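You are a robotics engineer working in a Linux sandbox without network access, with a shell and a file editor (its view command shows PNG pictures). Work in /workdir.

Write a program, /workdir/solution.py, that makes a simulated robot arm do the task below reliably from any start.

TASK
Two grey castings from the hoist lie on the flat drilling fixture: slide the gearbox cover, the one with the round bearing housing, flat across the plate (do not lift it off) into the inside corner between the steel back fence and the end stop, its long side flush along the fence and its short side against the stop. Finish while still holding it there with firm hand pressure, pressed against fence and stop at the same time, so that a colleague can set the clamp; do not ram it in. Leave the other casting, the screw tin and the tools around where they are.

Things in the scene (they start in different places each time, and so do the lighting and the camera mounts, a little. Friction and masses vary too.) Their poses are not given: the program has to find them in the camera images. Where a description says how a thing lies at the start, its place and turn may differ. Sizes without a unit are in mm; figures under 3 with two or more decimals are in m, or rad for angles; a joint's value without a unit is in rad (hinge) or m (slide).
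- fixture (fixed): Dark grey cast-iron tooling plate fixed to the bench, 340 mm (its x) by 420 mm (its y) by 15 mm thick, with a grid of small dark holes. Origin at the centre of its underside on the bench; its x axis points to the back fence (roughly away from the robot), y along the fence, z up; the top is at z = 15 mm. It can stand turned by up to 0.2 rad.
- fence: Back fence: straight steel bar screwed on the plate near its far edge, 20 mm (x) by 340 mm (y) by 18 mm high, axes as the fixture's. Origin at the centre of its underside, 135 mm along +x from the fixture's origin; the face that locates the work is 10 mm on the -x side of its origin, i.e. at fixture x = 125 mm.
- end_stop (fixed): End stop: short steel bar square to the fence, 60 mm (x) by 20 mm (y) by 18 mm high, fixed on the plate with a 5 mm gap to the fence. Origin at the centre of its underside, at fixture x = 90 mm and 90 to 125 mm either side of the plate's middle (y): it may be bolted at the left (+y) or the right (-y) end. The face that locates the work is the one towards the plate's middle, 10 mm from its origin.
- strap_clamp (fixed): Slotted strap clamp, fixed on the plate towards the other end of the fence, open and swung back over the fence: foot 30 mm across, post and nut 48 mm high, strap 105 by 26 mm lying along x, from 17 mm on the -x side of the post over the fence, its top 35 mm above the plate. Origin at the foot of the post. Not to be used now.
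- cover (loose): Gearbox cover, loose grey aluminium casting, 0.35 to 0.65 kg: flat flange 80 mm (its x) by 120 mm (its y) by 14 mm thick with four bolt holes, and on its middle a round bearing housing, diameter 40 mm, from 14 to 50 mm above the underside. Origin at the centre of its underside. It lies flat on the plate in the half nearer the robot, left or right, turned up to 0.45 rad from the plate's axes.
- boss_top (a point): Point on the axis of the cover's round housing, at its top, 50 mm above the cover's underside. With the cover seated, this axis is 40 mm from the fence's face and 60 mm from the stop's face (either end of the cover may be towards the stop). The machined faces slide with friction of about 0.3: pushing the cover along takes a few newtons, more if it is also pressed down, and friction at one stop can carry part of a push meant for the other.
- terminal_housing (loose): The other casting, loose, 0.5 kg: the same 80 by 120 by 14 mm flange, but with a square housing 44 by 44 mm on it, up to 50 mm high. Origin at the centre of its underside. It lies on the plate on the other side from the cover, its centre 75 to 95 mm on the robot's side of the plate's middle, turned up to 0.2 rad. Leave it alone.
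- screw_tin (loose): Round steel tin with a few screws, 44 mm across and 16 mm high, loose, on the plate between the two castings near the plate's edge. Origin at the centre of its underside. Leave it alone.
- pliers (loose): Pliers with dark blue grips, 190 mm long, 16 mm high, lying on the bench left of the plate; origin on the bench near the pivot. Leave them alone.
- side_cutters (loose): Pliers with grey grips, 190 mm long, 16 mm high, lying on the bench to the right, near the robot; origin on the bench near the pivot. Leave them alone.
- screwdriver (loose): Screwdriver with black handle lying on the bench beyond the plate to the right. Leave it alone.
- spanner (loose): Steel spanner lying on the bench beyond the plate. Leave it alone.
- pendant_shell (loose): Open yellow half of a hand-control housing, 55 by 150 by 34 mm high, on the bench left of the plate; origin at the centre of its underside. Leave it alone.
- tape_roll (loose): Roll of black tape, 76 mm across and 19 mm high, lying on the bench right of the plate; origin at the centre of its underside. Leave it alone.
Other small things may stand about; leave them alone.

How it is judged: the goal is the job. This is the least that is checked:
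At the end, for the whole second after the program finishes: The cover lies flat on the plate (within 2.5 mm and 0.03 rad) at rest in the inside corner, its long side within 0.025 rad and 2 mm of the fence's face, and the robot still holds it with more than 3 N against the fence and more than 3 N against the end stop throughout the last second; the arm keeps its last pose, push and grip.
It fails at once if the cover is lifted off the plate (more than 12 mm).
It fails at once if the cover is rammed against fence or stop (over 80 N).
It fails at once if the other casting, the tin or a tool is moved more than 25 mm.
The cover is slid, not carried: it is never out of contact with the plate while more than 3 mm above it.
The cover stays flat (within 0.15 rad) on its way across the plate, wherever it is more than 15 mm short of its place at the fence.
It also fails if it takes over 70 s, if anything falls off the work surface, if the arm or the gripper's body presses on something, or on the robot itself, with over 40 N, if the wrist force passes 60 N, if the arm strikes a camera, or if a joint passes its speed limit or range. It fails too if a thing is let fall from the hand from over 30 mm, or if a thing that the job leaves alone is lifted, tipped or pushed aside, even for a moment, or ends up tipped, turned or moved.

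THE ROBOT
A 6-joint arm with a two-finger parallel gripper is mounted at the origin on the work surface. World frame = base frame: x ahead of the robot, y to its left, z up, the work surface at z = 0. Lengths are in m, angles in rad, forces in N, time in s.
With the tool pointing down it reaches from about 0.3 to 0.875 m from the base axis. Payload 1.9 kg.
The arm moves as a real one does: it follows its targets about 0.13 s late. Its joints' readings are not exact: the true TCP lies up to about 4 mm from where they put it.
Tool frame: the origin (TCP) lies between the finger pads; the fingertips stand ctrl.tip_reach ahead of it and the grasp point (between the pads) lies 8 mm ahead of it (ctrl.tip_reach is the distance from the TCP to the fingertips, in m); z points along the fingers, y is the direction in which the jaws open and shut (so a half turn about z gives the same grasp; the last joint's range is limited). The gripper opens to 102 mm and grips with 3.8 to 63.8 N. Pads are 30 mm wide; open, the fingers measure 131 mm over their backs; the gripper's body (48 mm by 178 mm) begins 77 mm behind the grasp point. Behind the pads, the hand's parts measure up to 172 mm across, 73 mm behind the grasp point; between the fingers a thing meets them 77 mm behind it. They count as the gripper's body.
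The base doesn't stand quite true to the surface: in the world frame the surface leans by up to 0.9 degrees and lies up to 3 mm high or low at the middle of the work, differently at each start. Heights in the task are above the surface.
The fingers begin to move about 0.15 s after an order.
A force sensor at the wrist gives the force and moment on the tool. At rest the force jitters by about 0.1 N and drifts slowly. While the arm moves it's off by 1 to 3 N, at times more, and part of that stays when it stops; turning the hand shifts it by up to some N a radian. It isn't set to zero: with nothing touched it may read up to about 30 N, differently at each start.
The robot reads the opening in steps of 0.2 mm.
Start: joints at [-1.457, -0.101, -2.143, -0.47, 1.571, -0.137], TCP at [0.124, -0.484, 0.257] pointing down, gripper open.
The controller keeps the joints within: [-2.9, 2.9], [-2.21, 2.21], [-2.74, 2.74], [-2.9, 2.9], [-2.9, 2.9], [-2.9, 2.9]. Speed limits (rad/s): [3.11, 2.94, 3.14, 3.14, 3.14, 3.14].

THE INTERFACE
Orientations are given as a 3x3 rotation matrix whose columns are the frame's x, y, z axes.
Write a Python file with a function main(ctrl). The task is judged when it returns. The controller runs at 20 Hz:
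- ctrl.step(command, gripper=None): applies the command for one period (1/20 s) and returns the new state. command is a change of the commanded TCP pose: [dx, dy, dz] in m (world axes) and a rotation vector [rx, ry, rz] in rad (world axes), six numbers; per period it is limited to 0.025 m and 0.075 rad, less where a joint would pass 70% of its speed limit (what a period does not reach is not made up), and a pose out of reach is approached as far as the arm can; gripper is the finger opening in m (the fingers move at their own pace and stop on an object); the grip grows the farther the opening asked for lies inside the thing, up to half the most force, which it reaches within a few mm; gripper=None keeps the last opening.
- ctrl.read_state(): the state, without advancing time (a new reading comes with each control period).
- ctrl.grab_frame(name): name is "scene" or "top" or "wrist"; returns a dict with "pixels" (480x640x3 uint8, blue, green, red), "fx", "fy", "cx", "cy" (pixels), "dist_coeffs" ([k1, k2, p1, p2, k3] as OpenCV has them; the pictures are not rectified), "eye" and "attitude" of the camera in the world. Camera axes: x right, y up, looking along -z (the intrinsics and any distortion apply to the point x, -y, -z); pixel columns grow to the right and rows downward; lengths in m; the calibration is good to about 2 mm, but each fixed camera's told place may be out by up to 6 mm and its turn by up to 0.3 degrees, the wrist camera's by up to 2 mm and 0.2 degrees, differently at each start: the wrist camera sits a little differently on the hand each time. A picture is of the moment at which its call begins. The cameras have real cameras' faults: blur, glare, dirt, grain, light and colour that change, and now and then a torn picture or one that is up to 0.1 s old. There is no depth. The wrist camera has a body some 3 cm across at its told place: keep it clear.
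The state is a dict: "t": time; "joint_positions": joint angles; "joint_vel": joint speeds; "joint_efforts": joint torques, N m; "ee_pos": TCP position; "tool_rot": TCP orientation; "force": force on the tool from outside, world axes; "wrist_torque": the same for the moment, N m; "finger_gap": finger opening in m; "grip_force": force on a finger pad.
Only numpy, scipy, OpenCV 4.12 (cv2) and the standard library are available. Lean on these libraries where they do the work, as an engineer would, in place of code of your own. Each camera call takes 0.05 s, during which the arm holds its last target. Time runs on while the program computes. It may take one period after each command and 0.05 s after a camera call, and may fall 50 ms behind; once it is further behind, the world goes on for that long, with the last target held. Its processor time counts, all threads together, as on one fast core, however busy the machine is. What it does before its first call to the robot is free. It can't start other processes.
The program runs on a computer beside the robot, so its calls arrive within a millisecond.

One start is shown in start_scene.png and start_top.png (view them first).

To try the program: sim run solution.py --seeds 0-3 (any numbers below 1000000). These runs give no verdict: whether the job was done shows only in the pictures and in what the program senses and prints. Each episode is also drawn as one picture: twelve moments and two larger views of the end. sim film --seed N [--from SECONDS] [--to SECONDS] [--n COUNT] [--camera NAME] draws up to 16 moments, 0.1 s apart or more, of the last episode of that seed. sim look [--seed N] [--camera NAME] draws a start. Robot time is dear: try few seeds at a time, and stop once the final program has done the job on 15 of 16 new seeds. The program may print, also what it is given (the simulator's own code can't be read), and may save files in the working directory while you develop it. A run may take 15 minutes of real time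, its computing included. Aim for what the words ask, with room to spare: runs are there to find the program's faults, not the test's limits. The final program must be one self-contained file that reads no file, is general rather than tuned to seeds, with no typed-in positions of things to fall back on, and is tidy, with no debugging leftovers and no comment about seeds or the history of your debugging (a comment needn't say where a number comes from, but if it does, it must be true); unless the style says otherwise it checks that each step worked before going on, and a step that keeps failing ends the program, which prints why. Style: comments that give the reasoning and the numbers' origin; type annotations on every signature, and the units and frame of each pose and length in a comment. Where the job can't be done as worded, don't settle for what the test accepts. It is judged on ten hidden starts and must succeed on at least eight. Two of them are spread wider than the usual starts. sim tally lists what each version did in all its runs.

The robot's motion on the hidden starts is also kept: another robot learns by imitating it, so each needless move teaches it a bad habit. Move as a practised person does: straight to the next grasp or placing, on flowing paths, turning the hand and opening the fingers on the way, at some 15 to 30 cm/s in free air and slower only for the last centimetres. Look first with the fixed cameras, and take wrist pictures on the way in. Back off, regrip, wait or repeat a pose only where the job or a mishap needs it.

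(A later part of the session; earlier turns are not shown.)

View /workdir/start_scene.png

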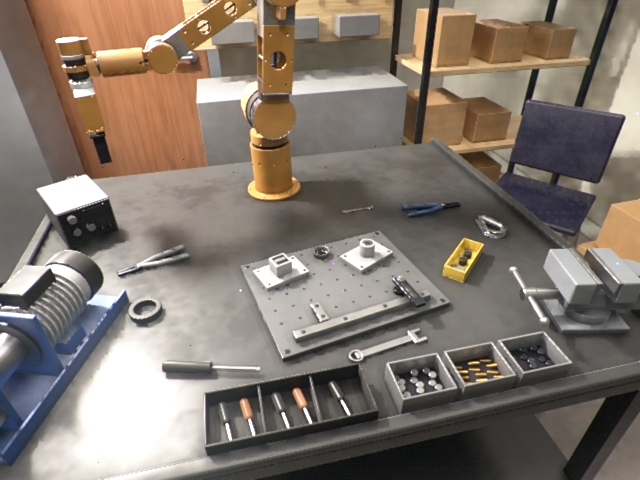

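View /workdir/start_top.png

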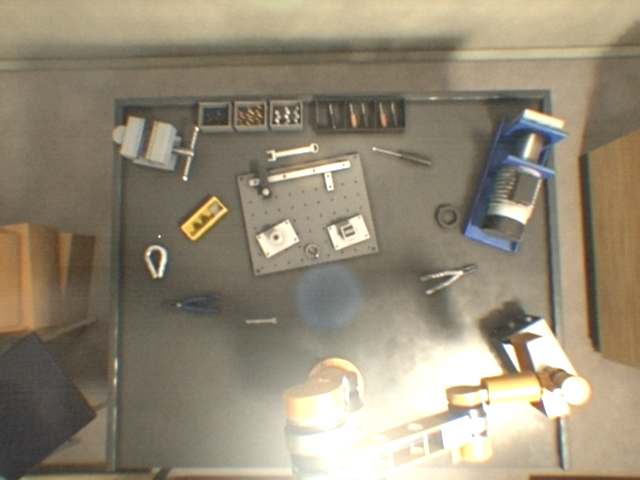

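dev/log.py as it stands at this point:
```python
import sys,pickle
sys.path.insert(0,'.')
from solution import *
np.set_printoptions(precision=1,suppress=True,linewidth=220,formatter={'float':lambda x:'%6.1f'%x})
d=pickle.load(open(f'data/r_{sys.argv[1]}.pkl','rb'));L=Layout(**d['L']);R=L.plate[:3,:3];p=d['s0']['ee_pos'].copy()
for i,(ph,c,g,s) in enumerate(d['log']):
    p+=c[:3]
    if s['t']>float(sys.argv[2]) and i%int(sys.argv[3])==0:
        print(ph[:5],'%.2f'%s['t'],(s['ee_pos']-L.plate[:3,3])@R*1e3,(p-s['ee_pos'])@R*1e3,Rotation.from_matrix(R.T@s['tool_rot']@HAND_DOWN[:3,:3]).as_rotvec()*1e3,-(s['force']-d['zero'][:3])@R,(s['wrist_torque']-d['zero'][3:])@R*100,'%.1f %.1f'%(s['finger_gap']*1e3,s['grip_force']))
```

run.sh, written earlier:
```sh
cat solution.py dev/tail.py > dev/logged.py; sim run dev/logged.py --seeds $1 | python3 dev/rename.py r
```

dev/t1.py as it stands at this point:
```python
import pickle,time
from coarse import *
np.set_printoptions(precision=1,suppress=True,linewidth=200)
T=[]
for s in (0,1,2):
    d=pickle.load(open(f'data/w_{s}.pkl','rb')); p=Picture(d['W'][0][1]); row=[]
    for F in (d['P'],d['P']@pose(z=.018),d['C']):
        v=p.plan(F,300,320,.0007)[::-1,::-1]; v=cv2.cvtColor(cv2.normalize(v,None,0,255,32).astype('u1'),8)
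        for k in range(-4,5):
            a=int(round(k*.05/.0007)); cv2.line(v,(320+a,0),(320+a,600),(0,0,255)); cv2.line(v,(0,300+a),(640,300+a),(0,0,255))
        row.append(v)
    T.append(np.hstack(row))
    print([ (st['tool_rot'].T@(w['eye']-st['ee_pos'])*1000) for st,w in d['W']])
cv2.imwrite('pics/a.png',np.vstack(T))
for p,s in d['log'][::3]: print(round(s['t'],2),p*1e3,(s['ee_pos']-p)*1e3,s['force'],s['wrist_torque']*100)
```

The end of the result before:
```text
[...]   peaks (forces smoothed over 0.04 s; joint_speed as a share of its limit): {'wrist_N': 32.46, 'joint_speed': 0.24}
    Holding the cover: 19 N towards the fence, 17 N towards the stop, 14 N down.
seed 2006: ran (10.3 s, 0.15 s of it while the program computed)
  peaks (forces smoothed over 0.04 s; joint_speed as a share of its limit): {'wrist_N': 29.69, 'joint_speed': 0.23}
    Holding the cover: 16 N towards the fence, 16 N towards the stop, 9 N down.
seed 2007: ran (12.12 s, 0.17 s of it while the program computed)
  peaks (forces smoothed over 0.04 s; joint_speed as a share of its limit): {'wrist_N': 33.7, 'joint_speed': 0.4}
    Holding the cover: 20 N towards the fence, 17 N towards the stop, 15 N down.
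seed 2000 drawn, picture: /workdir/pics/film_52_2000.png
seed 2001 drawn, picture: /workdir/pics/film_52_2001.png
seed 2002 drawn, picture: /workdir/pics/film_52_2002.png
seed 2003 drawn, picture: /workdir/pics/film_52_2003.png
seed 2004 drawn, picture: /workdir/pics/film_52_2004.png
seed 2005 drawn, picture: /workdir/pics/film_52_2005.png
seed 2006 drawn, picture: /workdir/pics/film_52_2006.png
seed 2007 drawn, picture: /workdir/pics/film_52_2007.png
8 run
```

```bash
cd /workdir; sim run solution.py --seeds 2008-2015 | grep -v -e printed -e drawn; python3 -c "
import cv2,glob,numpy as np
I=[cv2.imread(glob.glob(f'pics/film_*_{s}.png')[0]) for s in range(2000,2016)]
T=[cv2.putText(np.hstack([i[770:1030,:480],i[770:1030,810:1010]]),str(2000+k),(5,22),0,.7,(0,0,255),2) for k,i in enumerate(I)]+[np.zeros((260,680,3),'u1')]*2
cv2.imwrite('pics/a.png',np.vstack([np.hstack(T[i:i+3]) for i in range(0,18,3)]))"; sim tally | tail -25
```

View /workdir/pics/a.png

View /workdir/pics/film_52_2007.png

```text
seed 2008: ran (11.54 s, 0.14 s of it while the program computed)
  peaks (forces smoothed over 0.04 s; joint_speed as a share of its limit): {'wrist_N': 32.38, 'joint_speed': 0.29}
    Holding the cover: 19 N towards the fence, 17 N towards the stop, 12 N down.
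seed 2009: ran (11.51 s, 0.16 s of it while the program computed)
  peaks (forces smoothed over 0.04 s; joint_speed as a share of its limit): {'wrist_N': 31.11, 'joint_speed': 0.25}
    Holding the cover: 17 N towards the fence, 17 N towards the stop, 11 N down.
seed 2010: ran (11.24 s, 0.14 s of it while the program computed)
  peaks (forces smoothed over 0.04 s; joint_speed as a share of its limit): {'wrist_N': 27.98, 'joint_speed': 0.27}
    Holding the cover: 18 N towards the fence, 17 N towards the stop, 12 N down.
seed 2011: ran (10.83 s, 0.13 s of it while the program computed)
  peaks (forces smoothed over 0.04 s; joint_speed as a share of its limit): {'wrist_N': 27.43, 'joint_speed': 0.24}
    Holding the cover: 18 N towards the fence, 17 N towards the stop, 11 N down.
seed 2012: ran (11.85 s, 0.3 s of it while the program computed)
  peaks (forces smoothed over 0.04 s; joint_speed as a share of its limit): {'wrist_N': 34.65, 'joint_speed': 0.23}
    Holding the cover: 18 N towards the fence, 17 N towards the stop, 14 N down.
seed 2013: ran (11.91 s, 0.16 s of it while the program computed)
  peaks (forces smoothed over 0.04 s; joint_speed as a share of its limit): {'wrist_N': 29.23, 'joint_speed': 0.25}
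    Holding the cover: 18 N towards the fence, 16 N towards the stop, 13 N down.
seed 2014: ran (11.96 s, 0.16 s of it while the program computed)
  peaks (forces smoothed over 0.04 s; joint_speed as a share of its limit): {'wrist_N': 30.92, 'joint_speed': 0.23}
    Holding the cover: 17 N towards the fence, 17 N towards the stop, 11 N down.
seed 2015: ran (11.33 s, 0.28 s of it while the program computed)
  peaks (forces smoothed over 0.04 s; joint_speed as a share of its limit): {'wrist_N': 28.26, 'joint_speed': 0.3}
    Holding the cover: 18 N towards the fence, 18 N towards the stop, 10 N down.
8 run
versions 1-1: 1 runs
version 2, dev/grab0.py: 20 runs, on seeds 0-19; peak wrist force 0 N, highest fall 0 mm, largest shift of a thing to be left alone 0 mm
version 3, dev/grab1.py: 3 runs, on seeds 0-2; peak wrist force 1 N, highest fall 0 mm, largest shift of a thing to be left alone 0 mm
version 4, dev/logged.py: 1 runs, on seeds 1; peak wrist force 1 N, highest fall 0 mm, largest shift of a thing to be left alone 0 mm
version 5, dev/logged.py: 1 runs, on seeds 1; peak wrist force 60 N, highest fall 0 mm, largest shift of a thing to be left alone 0 mm
version 6, dev/logged.py: 1 runs, on seeds 1; peak wrist force 44 N, highest fall 0 mm, largest shift of a thing to be left alone 0 mm
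version 7, dev/logged.py: 1 runs, on seeds 1; peak wrist force 28 N, highest fall 0 mm, largest shift of a thing to be left alone 0 mm
version 8, dev/logged.py: 2 runs, on seeds 0-1; peak wrist force 42 N, highest fall 0 mm, largest shift of a thing to be left alone 0 mm
version 9, dev/logged.py: 4 runs, on seeds 1,5,9,18; peak wrist force 32 N, highest fall 0 mm, largest shift of a thing to be left alone 0 mm
version 10, dev/logged.py: 3 runs, on seeds 1,5,18; peak wrist force 34 N, highest fall 0 mm, largest shift of a thing to be left alone 0 mm
version 11, dev/logged.py: 6 runs, on seeds 100-105; peak wrist force 34 N, highest fall 0 mm, largest shift of a thing to be left alone 0 mm
version 12, dev/logged.py: 1 runs, on seeds 11; peak wrist force 32 N, highest fall 0 mm, largest shift of a thing to be left alone 0 mm
version 13, solution.py as it stands: 16 runs, on seeds 2000-2015; peak wrist force 35 N, highest fall 0 mm, largest shift of a thing to be left alone 0 mm
```

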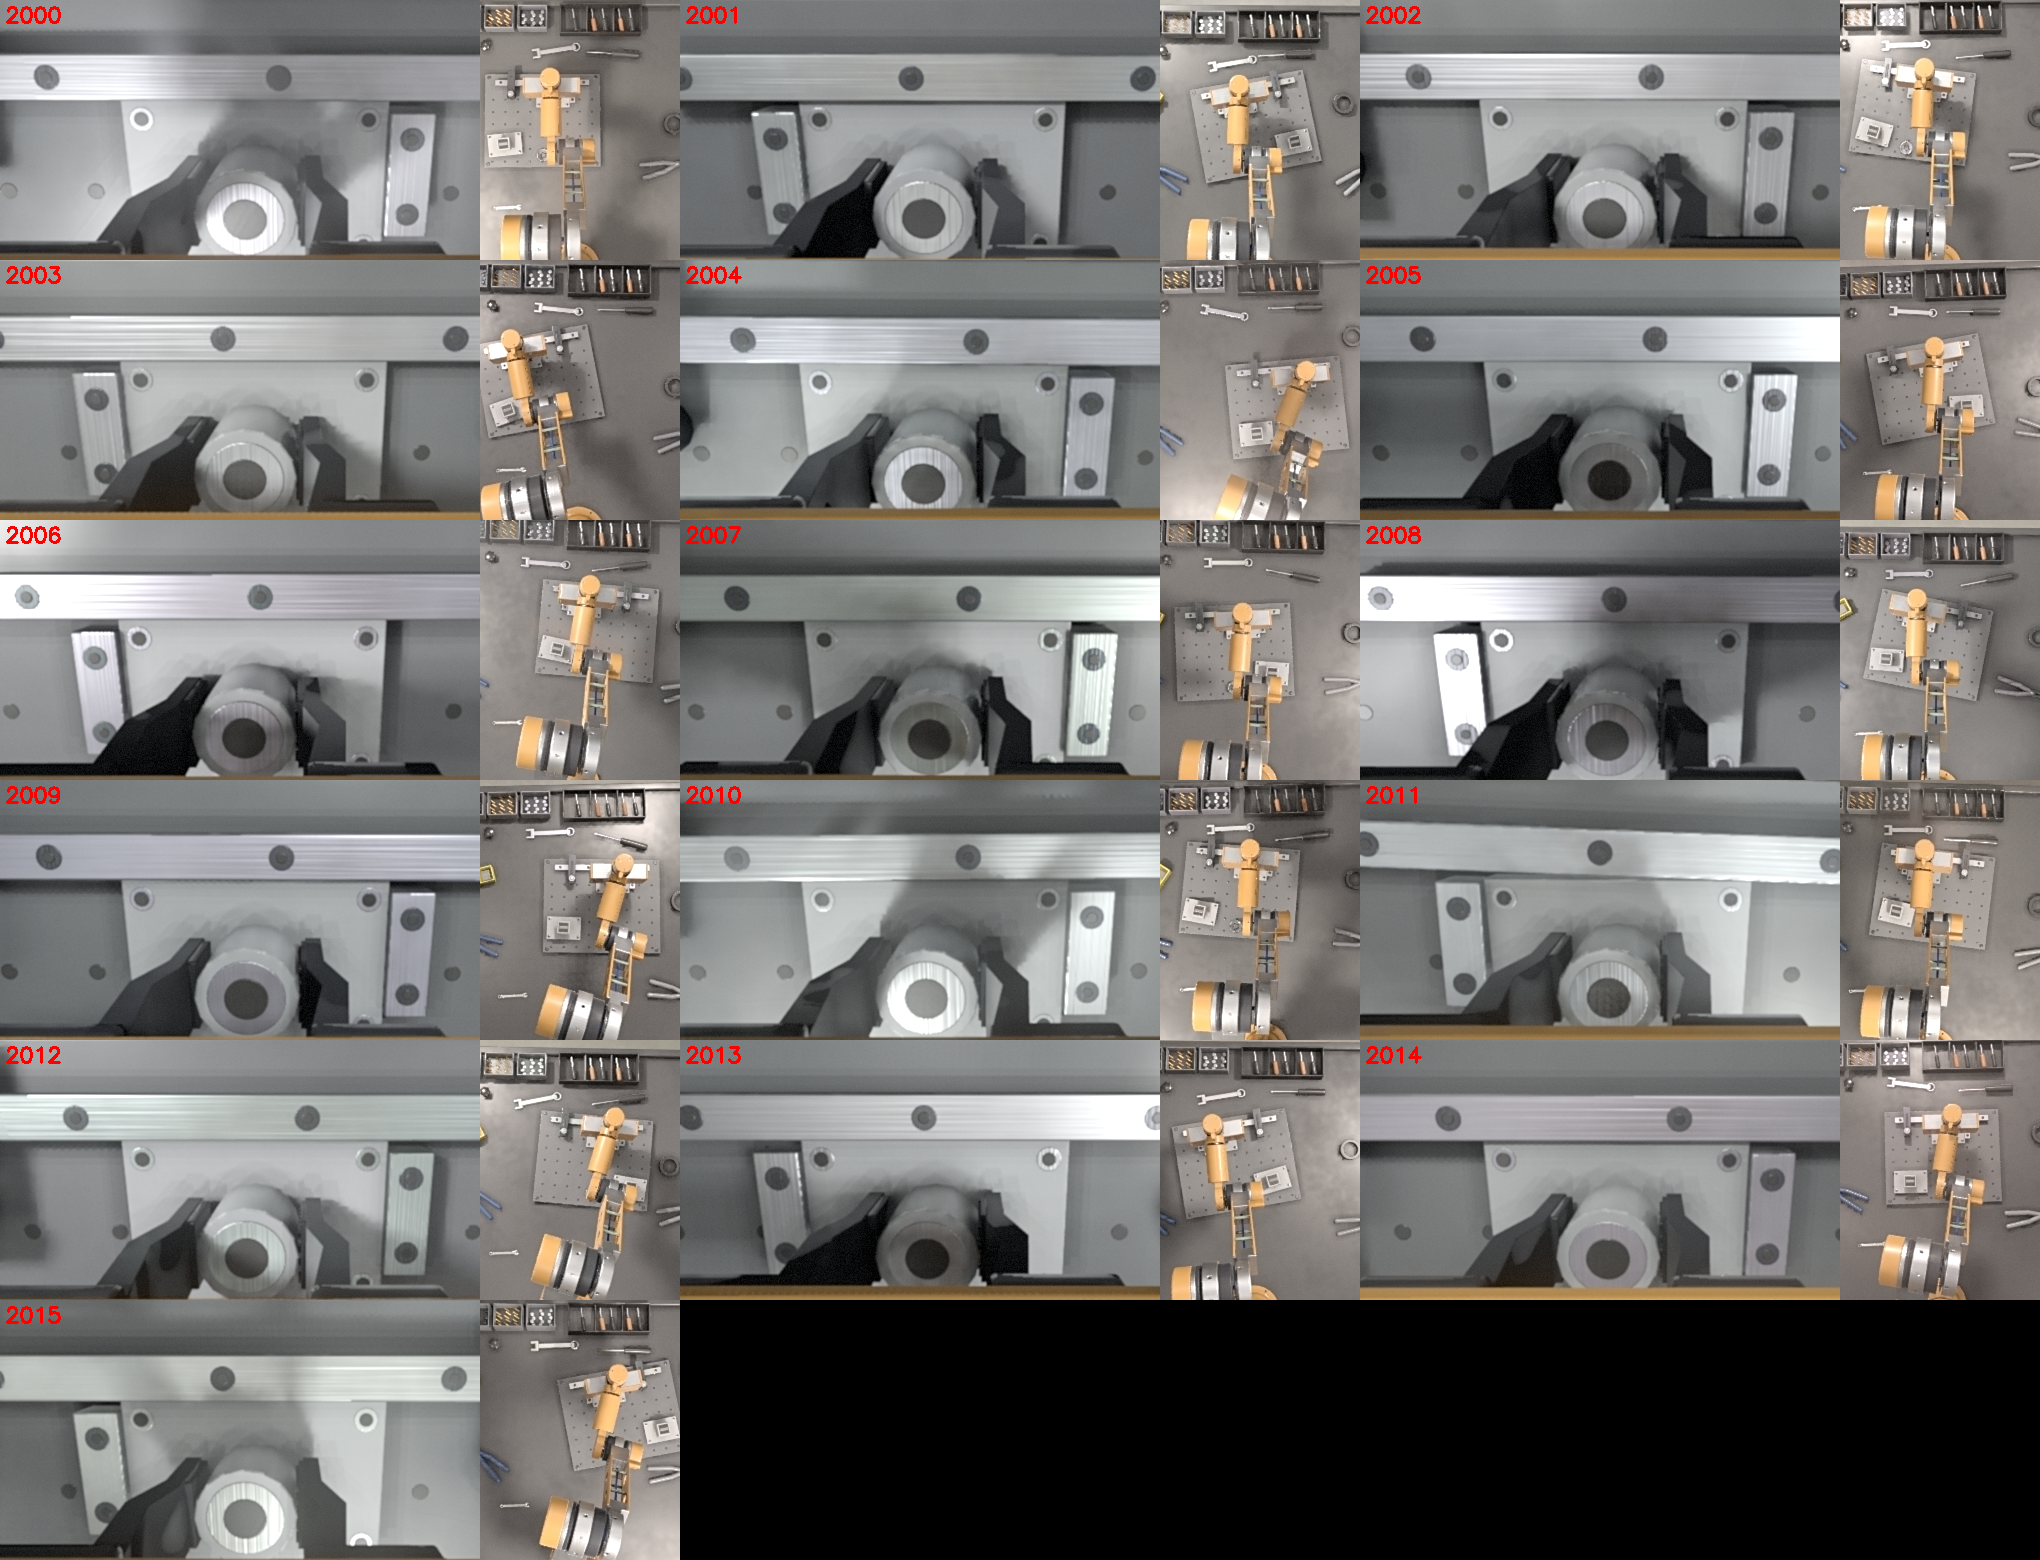

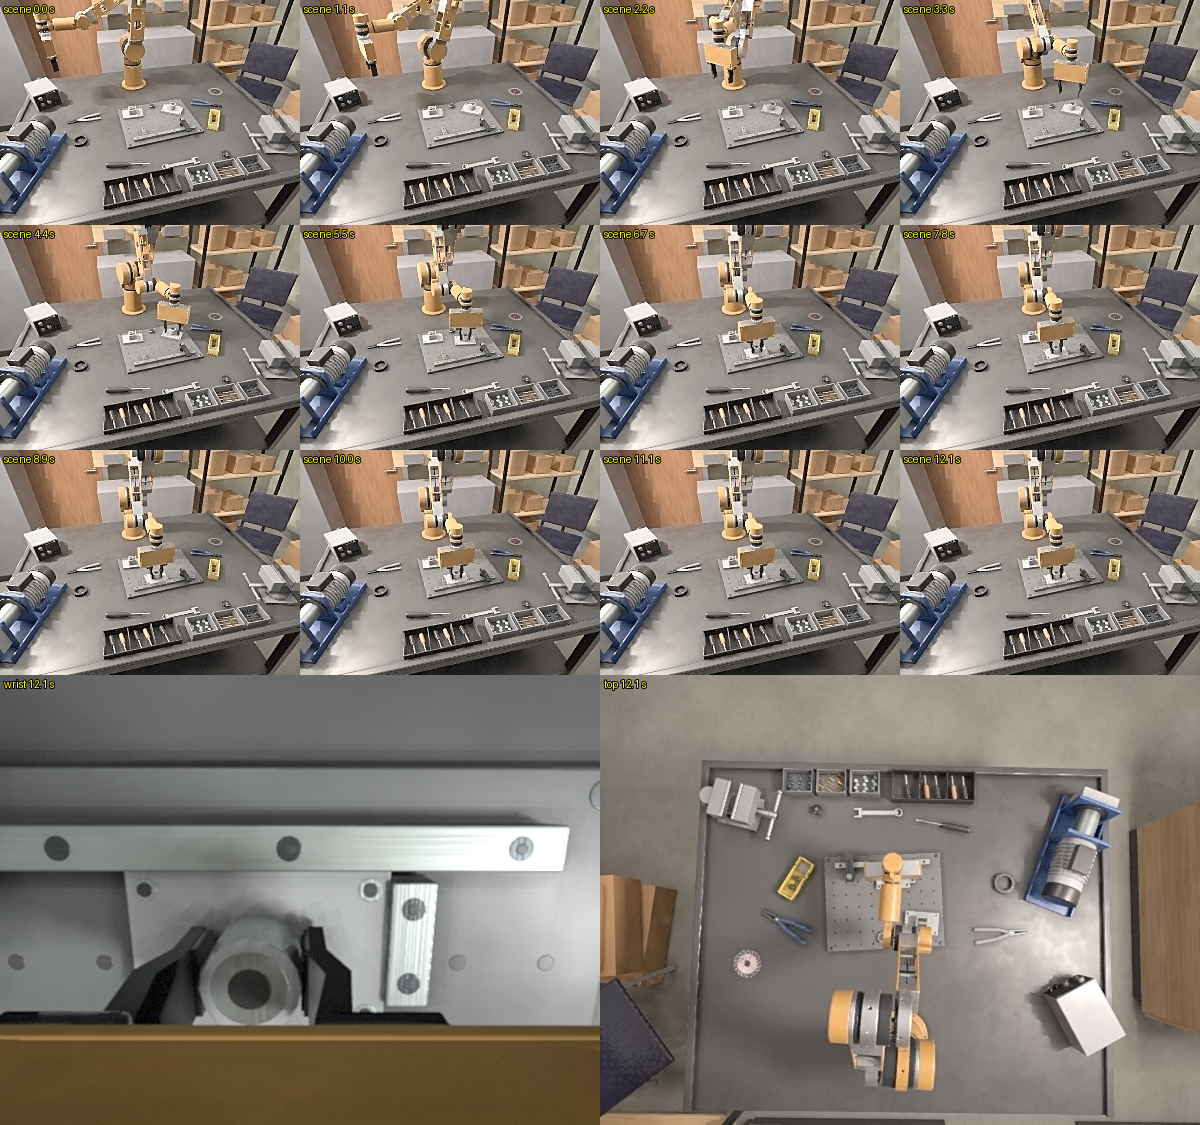

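```bash
cd /workdir; sh dev/run.sh 2011; python3 dev/chk.py 2011; python3 dev/log.py 2011 3.7 2 | grep -v ^end; python3 -c "
import cv2,pickle,numpy as np
d=pickle.load(open('data/r_2011.pkl','rb'));F=[f[2]['pixels'] for f in d['F']];print(len(F),d['L'])
cv2.imwrite('pics/a.png',np.vstack([np.hstack(F[:3]),np.hstack(F[3:6])]))"
```

View /workdir/pics/a.png

```text
seed 2011: ran (12.07 s, 0.17 s of it while the program computed)
  peaks (forces smoothed over 0.04 s; joint_speed as a share of its limit): {'wrist_N': 27.65, 'joint_speed': 0.24}
  printed:
    S True [-3.  2. -5. 13. 15. -3.]; S True [-3.  1. -5. 14. 17. -3.]; S True [-3.  1. -5.  9. 15. -3.]; Holding the cover: 18 N towards the fence, 17 N towards the stop, 12 N down.
    T 9.6167
    after 1s [17.9 16.6 11.3] -0.046 seat [85.  42.5] tool [83.4 42.8 38.1]
seed 2011 drawn, picture: /workdir/pics/film_61_2011.png
1 run
2011 sc 1.2 1.0 1.2 gap fence 2.0 stop 1.4 mm, turn 32 mrad minF [17.7 16.4 11. ] min down 4.4 dz slide 0.5 press 0.0 drag 3.8 seat 3.9s pics 4 T 9.6
grip_ 3.72 [ -62.9 -127.1   39.7] [   0.1    0.0   -0.7] [  -0.7   -1.1 -677.0] [  -0.2   -0.1   -0.0] [   0.0    0.2    0.2] 63.5 0.0
grip_ 3.82 [ -62.6 -127.4   40.0] [  -0.2    0.3   -1.0] [  -0.7   -2.0 -677.3] [   2.0    9.2    3.2] [-153.6   24.2    4.5] 39.4 32.4
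slide 3.92 [ -62.5 -127.4   39.9] [   0.8    1.9   -1.4] [  -0.3   -2.0 -677.7] [   2.2   -0.9   -2.7] [   8.1   42.3    1.8] 39.4 31.9
slide 4.02 [ -61.6 -127.1   40.0] [   2.1    5.3   -1.5] [  -1.0   -3.0 -679.3] [   2.2    1.7   -3.3] [ -32.3   43.5    0.4] 39.4 31.9
slide 4.12 [ -59.1 -124.1   39.9] [   3.2    8.2   -1.7] [  -1.1   -4.5 -677.6] [   1.5    2.3   -2.6] [ -45.1   34.9    0.3] 39.4 31.9
slide 4.22 [ -55.4 -118.4   40.0] [   4.2   10.5   -1.8] [  -1.3   -5.3 -669.4] [   2.0    3.1   -5.9] [ -62.7   45.5   -1.2] 39.4 31.9
slide 4.32 [ -50.7 -110.6   39.9] [   5.5   12.8   -1.8] [  -1.6   -5.6 -652.9] [   2.4    3.5   -6.7] [ -63.6   44.7    0.3] 39.4 31.9
slide 4.42 [ -44.8 -101.0   40.0] [   6.8   15.2   -1.8] [  -1.9   -5.8 -622.0] [   1.8    3.5   -7.3] [ -60.9   41.4    1.8] 39.4 31.9
slide 4.52 [ -38.0  -89.4   40.0] [   7.4   16.0   -1.7] [  -1.9   -5.7 -573.7] [   0.9    3.0   -7.2] [ -59.6   40.1    5.9] 39.4 31.9
slide 4.62 [ -30.6  -76.8   40.0] [   7.5   15.7   -1.7] [  -1.8   -5.6 -511.5] [   2.5    2.1   -5.8] [ -57.8   39.8   11.3] 39.4 31.9
slide 4.72 [ -23.2  -64.4   40.0] [   7.7   15.3   -1.7] [  -1.8   -5.5 -440.6] [   2.9    3.2   -5.7] [ -57.2   39.6   18.0] 39.4 31.9
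slide 4.82 [ -15.6  -52.3   40.0] [   8.0   15.0   -1.8] [  -1.9   -5.6 -364.5] [   2.6    3.8   -5.5] [ -57.9   40.4   24.2] 39.4 31.9
slide 4.92 [  -7.7  -40.4   40.0] [   8.4   14.8   -1.8] [  -1.9   -5.5 -286.1] [   3.0    2.3   -6.8] [ -57.4   41.9   31.6] 39.4 31.9
slide 5.02 [   0.5  -28.7   40.1] [   8.9   14.4   -1.7] [  -2.0   -5.5 -208.7] [   2.6    2.2   -8.0] [ -57.5   44.1   38.7] 39.4 31.9
slide 5.12 [   9.1  -17.3   40.1] [   9.8   14.0   -1.7] [  -1.9   -5.3 -136.1] [   2.1    2.7   -6.7] [ -56.4   46.0   46.8] 39.4 31.9
slide 5.22 [  18.4   -6.1   40.1] [  10.9   13.3   -1.7] [  -1.9   -5.1  -73.5] [   3.4    2.3   -6.7] [ -54.1   48.6   52.7] 39.4 31.9
slide 5.32 [  28.7    4.5   40.2] [  12.2   12.2   -1.7] [  -1.8   -5.1  -28.4] [   2.9    3.5   -7.7] [ -51.3   52.6   58.8] 39.4 31.9
slide 5.42 [  39.8   14.3   40.2] [  12.2    9.6   -1.7] [  -1.6   -5.1   -7.0] [   3.7    1.4   -6.5] [ -47.4   54.4   59.7] 39.4 31.9
slide 5.52 [  51.0   22.1   40.3] [  10.6    6.4   -1.7] [  -1.4   -5.4   -0.4] [   4.3    2.0   -7.9] [ -45.9   62.5   60.9] 39.4 31.9
slide 5.62 [  60.9   27.4   40.3] [   8.2    3.7   -1.7] [  -1.2   -5.7    1.1] [   4.3    0.7   -8.6] [ -42.3   67.5   61.7] 39.4 31.9
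slide 5.72 [  68.7   30.5   40.4] [   5.4    1.8   -1.6] [  -1.0   -5.7    1.3] [   3.8    0.6   -9.6] [ -36.7   66.3   61.0] 39.4 31.9
press 5.82 [  74.0   32.0   40.4] [   2.0    1.5   -1.5] [  -0.9   -5.6    1.2] [   3.6    0.0   -8.4] [ -33.5   65.2   62.6] 39.4 31.9
press 5.92 [  76.7   33.0   40.4] [   1.3    2.5   -1.4] [  -1.0   -4.7    1.7] [   2.8    1.7   -6.9] [ -51.2   52.5   61.6] 39.4 31.9
press 6.02 [  78.4   34.6   40.4] [   0.8    2.7   -1.3] [  -1.2   -3.3    3.5] [   2.4    2.3   -5.7] [ -55.8   35.2   60.7] 39.4 31.9
press 6.12 [  79.9   36.4   40.5] [   0.1    2.3   -1.4] [  -1.2   -2.7    6.0] [   1.9    1.8   -5.5] [ -58.2   28.0   61.6] 39.4 31.9
press 6.22 [  80.7   37.7   40.5] [  -0.5    1.9   -1.4] [  -1.3   -2.3    8.1] [   1.6    2.4   -5.2] [ -61.5   22.4   62.5] 39.4 31.9
press 6.32 [  81.1   38.7   40.5] [  -0.9    1.7   -1.5] [  -1.2   -1.8   10.0] [   1.4    2.5   -4.8] [ -68.1   13.8   61.0] 39.4 31.9
press 6.42 [  81.3   39.5   40.5] [  -1.0    1.7   -1.5] [  -1.0   -1.5   12.4] [   0.5    2.8   -4.7] [ -75.4    3.1   61.9] 39.4 31.9
press 6.52 [  81.3   40.2   40.5] [  -1.1    1.8   -1.6] [  -0.8   -1.3   14.8] [   0.7    2.8   -5.4] [ -80.9    0.7   60.6] 39.4 31.9
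press 6.62 [  81.3   41.0   40.5] [  -1.1    1.8   -1.6] [  -0.7   -1.1   17.2] [   0.6    3.4   -5.6] [ -82.5    0.3   62.4] 39.4 31.9
press 6.72 [  81.4   41.8   40.5] [  -1.1    1.8   -1.6] [  -0.6   -1.1   19.8] [   0.8    3.6   -5.5] [ -83.7    0.3   61.9] 39.4 31.9
press 6.82 [  81.4   42.6   40.5] [  -1.2    1.8   -1.7] [  -0.5   -0.9   22.2] [   0.9    3.4   -5.9] [ -84.6   -0.2   62.1] 39.4 31.9
press 6.92 [  81.4   42.9   40.4] [  -1.2    2.3   -1.6] [  -1.5   -0.7   23.9] [   2.9    7.2   -8.2] [-156.3   43.6   50.6] 39.4 31.9
press 7.02 [  81.5   42.9   40.5] [  -1.2    3.1   -1.5] [  -2.5   -0.5   25.1] [   3.1    9.2   -8.0] [-189.3   50.4   40.1] 39.4 31.9
press 7.12 [  81.4   43.0   40.4] [  -0.8    3.0   -1.3] [  -3.3   -0.0   26.2] [   4.5   11.4   -8.9] [-219.6   77.2   29.8] 39.4 31.9
press 7.22 [  81.5   43.0   40.4] [  -0.5    2.9   -1.2] [  -3.4    0.6   27.7] [   6.3   12.4  -10.0] [-238.8  113.5   30.2] 39.4 31.9
press 7.32 [  81.7   42.9   40.5] [  -0.3    2.7   -1.0] [  -3.7    1.0   29.4] [   7.7   13.6  -10.8] [-262.0  142.3   35.0] 39.4 31.9
press 7.42 [  81.8   42.9   40.4] [   0.0    2.6   -0.7] [  -3.9    1.6   31.1] [   7.7   14.8   -9.7] [-283.8  141.8   35.7] 39.4 31.9
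press 7.52 [  82.1   42.8   40.5] [   0.2    2.4   -0.5] [  -3.8    1.9   33.0] [   6.9   13.4   -8.3] [-253.0  122.4   39.0] 39.4 31.9
press 7.62 [  82.3   42.7   40.5] [   0.4    2.2   -0.4] [  -3.2    2.2   34.8] [   7.2   13.0   -7.5] [-252.5  125.7   39.8] 39.4 31.9
press 7.72 [  82.5   42.6   40.5] [   0.5    2.1   -0.3] [  -2.4    2.4   36.5] [   7.1   12.2   -6.6] [-245.2  125.9   40.7] 39.4 31.9
press 7.82 [  82.8   42.6   40.5] [   0.6    1.9   -0.2] [  -1.8    2.4   38.3] [   7.2   11.4   -6.7] [-242.1  124.5   43.4] 39.4 31.9
press 7.92 [  83.0   42.5   40.5] [   0.7    1.8   -0.1] [  -1.2    2.4   39.8] [  11.1   10.9  -10.0] [-239.5  202.5   33.4] 39.4 31.9
press 8.02 [  83.1   42.6   40.5] [   1.0    1.8    0.1] [  -0.8    2.7   41.1] [  14.7   10.7  -12.2] [-239.3  275.1   16.7] 39.4 31.9
press 8.12 [  83.1   42.6   40.5] [   1.1    1.9    0.3] [  -0.7    3.0   42.1] [  16.0   10.7  -12.7] [-242.2  303.3    7.4] 39.4 31.9
press 8.22 [  83.1   42.6   40.4] [   1.2    2.1    0.4] [  -0.6    3.2   42.6] [  16.8   10.8  -13.0] [-245.8  320.5    2.2] 39.4 31.9
press 8.32 [  83.1   42.6   40.5] [   1.3    2.4    0.5] [  -0.7    3.2   42.6] [  17.0   11.0  -12.7] [-249.2  322.1    2.5] 39.4 31.9
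press 8.42 [  83.1   42.5   40.5] [   1.3    2.7    0.6] [  -0.7    3.1   42.6] [  17.1   11.2  -12.6] [-251.3  322.6    2.0] 39.4 31.9
press 8.52 [  83.1   42.6   40.4] [   1.4    3.0    0.7] [  -0.6    3.2   42.7] [  17.1   11.2  -12.9] [-253.9  323.6    2.3] 39.4 31.9
press 8.62 [  83.1   42.6   40.5] [   1.4    3.3    0.7] [  -0.6    3.2   42.6] [  16.9   11.5  -12.9] [-255.8  323.3    2.5] 39.4 31.9
press 8.72 [  83.1   42.6   40.5] [   1.4    3.6    0.8] [  -0.6    3.2   42.4] [  16.9   11.8  -12.7] [-258.3  321.0    5.4] 39.4 31.9
press 8.82 [  83.2   42.6   40.5] [   1.4    3.9    0.8] [  -0.7    2.9   42.0] [  16.8   12.9  -12.5] [-281.2  319.1    0.2] 39.4 31.9
press 8.92 [  83.2   42.6   40.5] [   1.4    4.1    0.9] [  -0.7    2.6   41.7] [  17.5   14.2  -12.9] [-304.8  334.3   -4.1] 39.4 31.9
press 9.02 [  83.2   42.6   40.4] [   1.4    4.3    1.0] [  -1.0    2.5   41.3] [  17.8   14.5  -12.8] [-314.5  344.6   -7.5] 39.4 31.9
press 9.12 [  83.3   42.7   40.5] [   1.4    4.4    1.0] [  -1.1    2.2   41.0] [  18.5   15.2  -12.6] [-325.1  354.0   -9.1] 39.4 31.9
press 9.22 [  83.3   42.7   40.4] [   1.3    4.5    1.0] [  -1.2    2.1   40.5] [  18.7   15.4  -12.3] [-332.8  361.3  -10.4] 39.4 31.9
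press 9.32 [  83.3   42.8   40.4] [   1.3    4.6    1.0] [  -1.2    1.8   40.0] [  19.4   15.9  -11.9] [-339.5  369.4  -13.9] 39.4 31.9
press 9.42 [  83.4   42.8   40.5] [   1.2    4.7    0.9] [  -1.2    1.5   39.4] [  19.5   16.5  -12.2] [-347.6  374.3  -11.8] 39.4 31.9
press 9.52 [  83.4   42.8   40.5] [   1.1    4.7    0.9] [  -1.2    1.1   39.0] [  18.5   16.5  -11.6] [-348.7  357.9   -9.2] 39.4 31.9
press 9.62 [  83.4   42.8   40.5] [   1.1    4.8    0.9] [  -1.2    0.8   38.5] [  18.2   16.6  -11.6] [-352.1  352.2   -6.6] 39.4 31.9
7 {'plate': array([[ 0.99392124,  0.10899258,  0.01553001,  0.55976489],
       [-0.10881512,  0.99399138, -0.01184968,  0.00404282],
       [-0.01672822,  0.01008775,  0.99980918,  0.01040818],
       [ 0.        ,  0.        ,  0.        ,  1.        ]]), 'cover': array([-0.06276421, -0.12711521, -0.67759234]), 'other': array([-0.07863872,  0.11959035, -0.09755915]), 'tin': array([-0.12862049, -0.00815632, -0.        ]), 'clamp': array([ 0.08988895, -0.0998643 ,  0.        ]), 'stop_y': np.float64(0.11248438035673958)}
```

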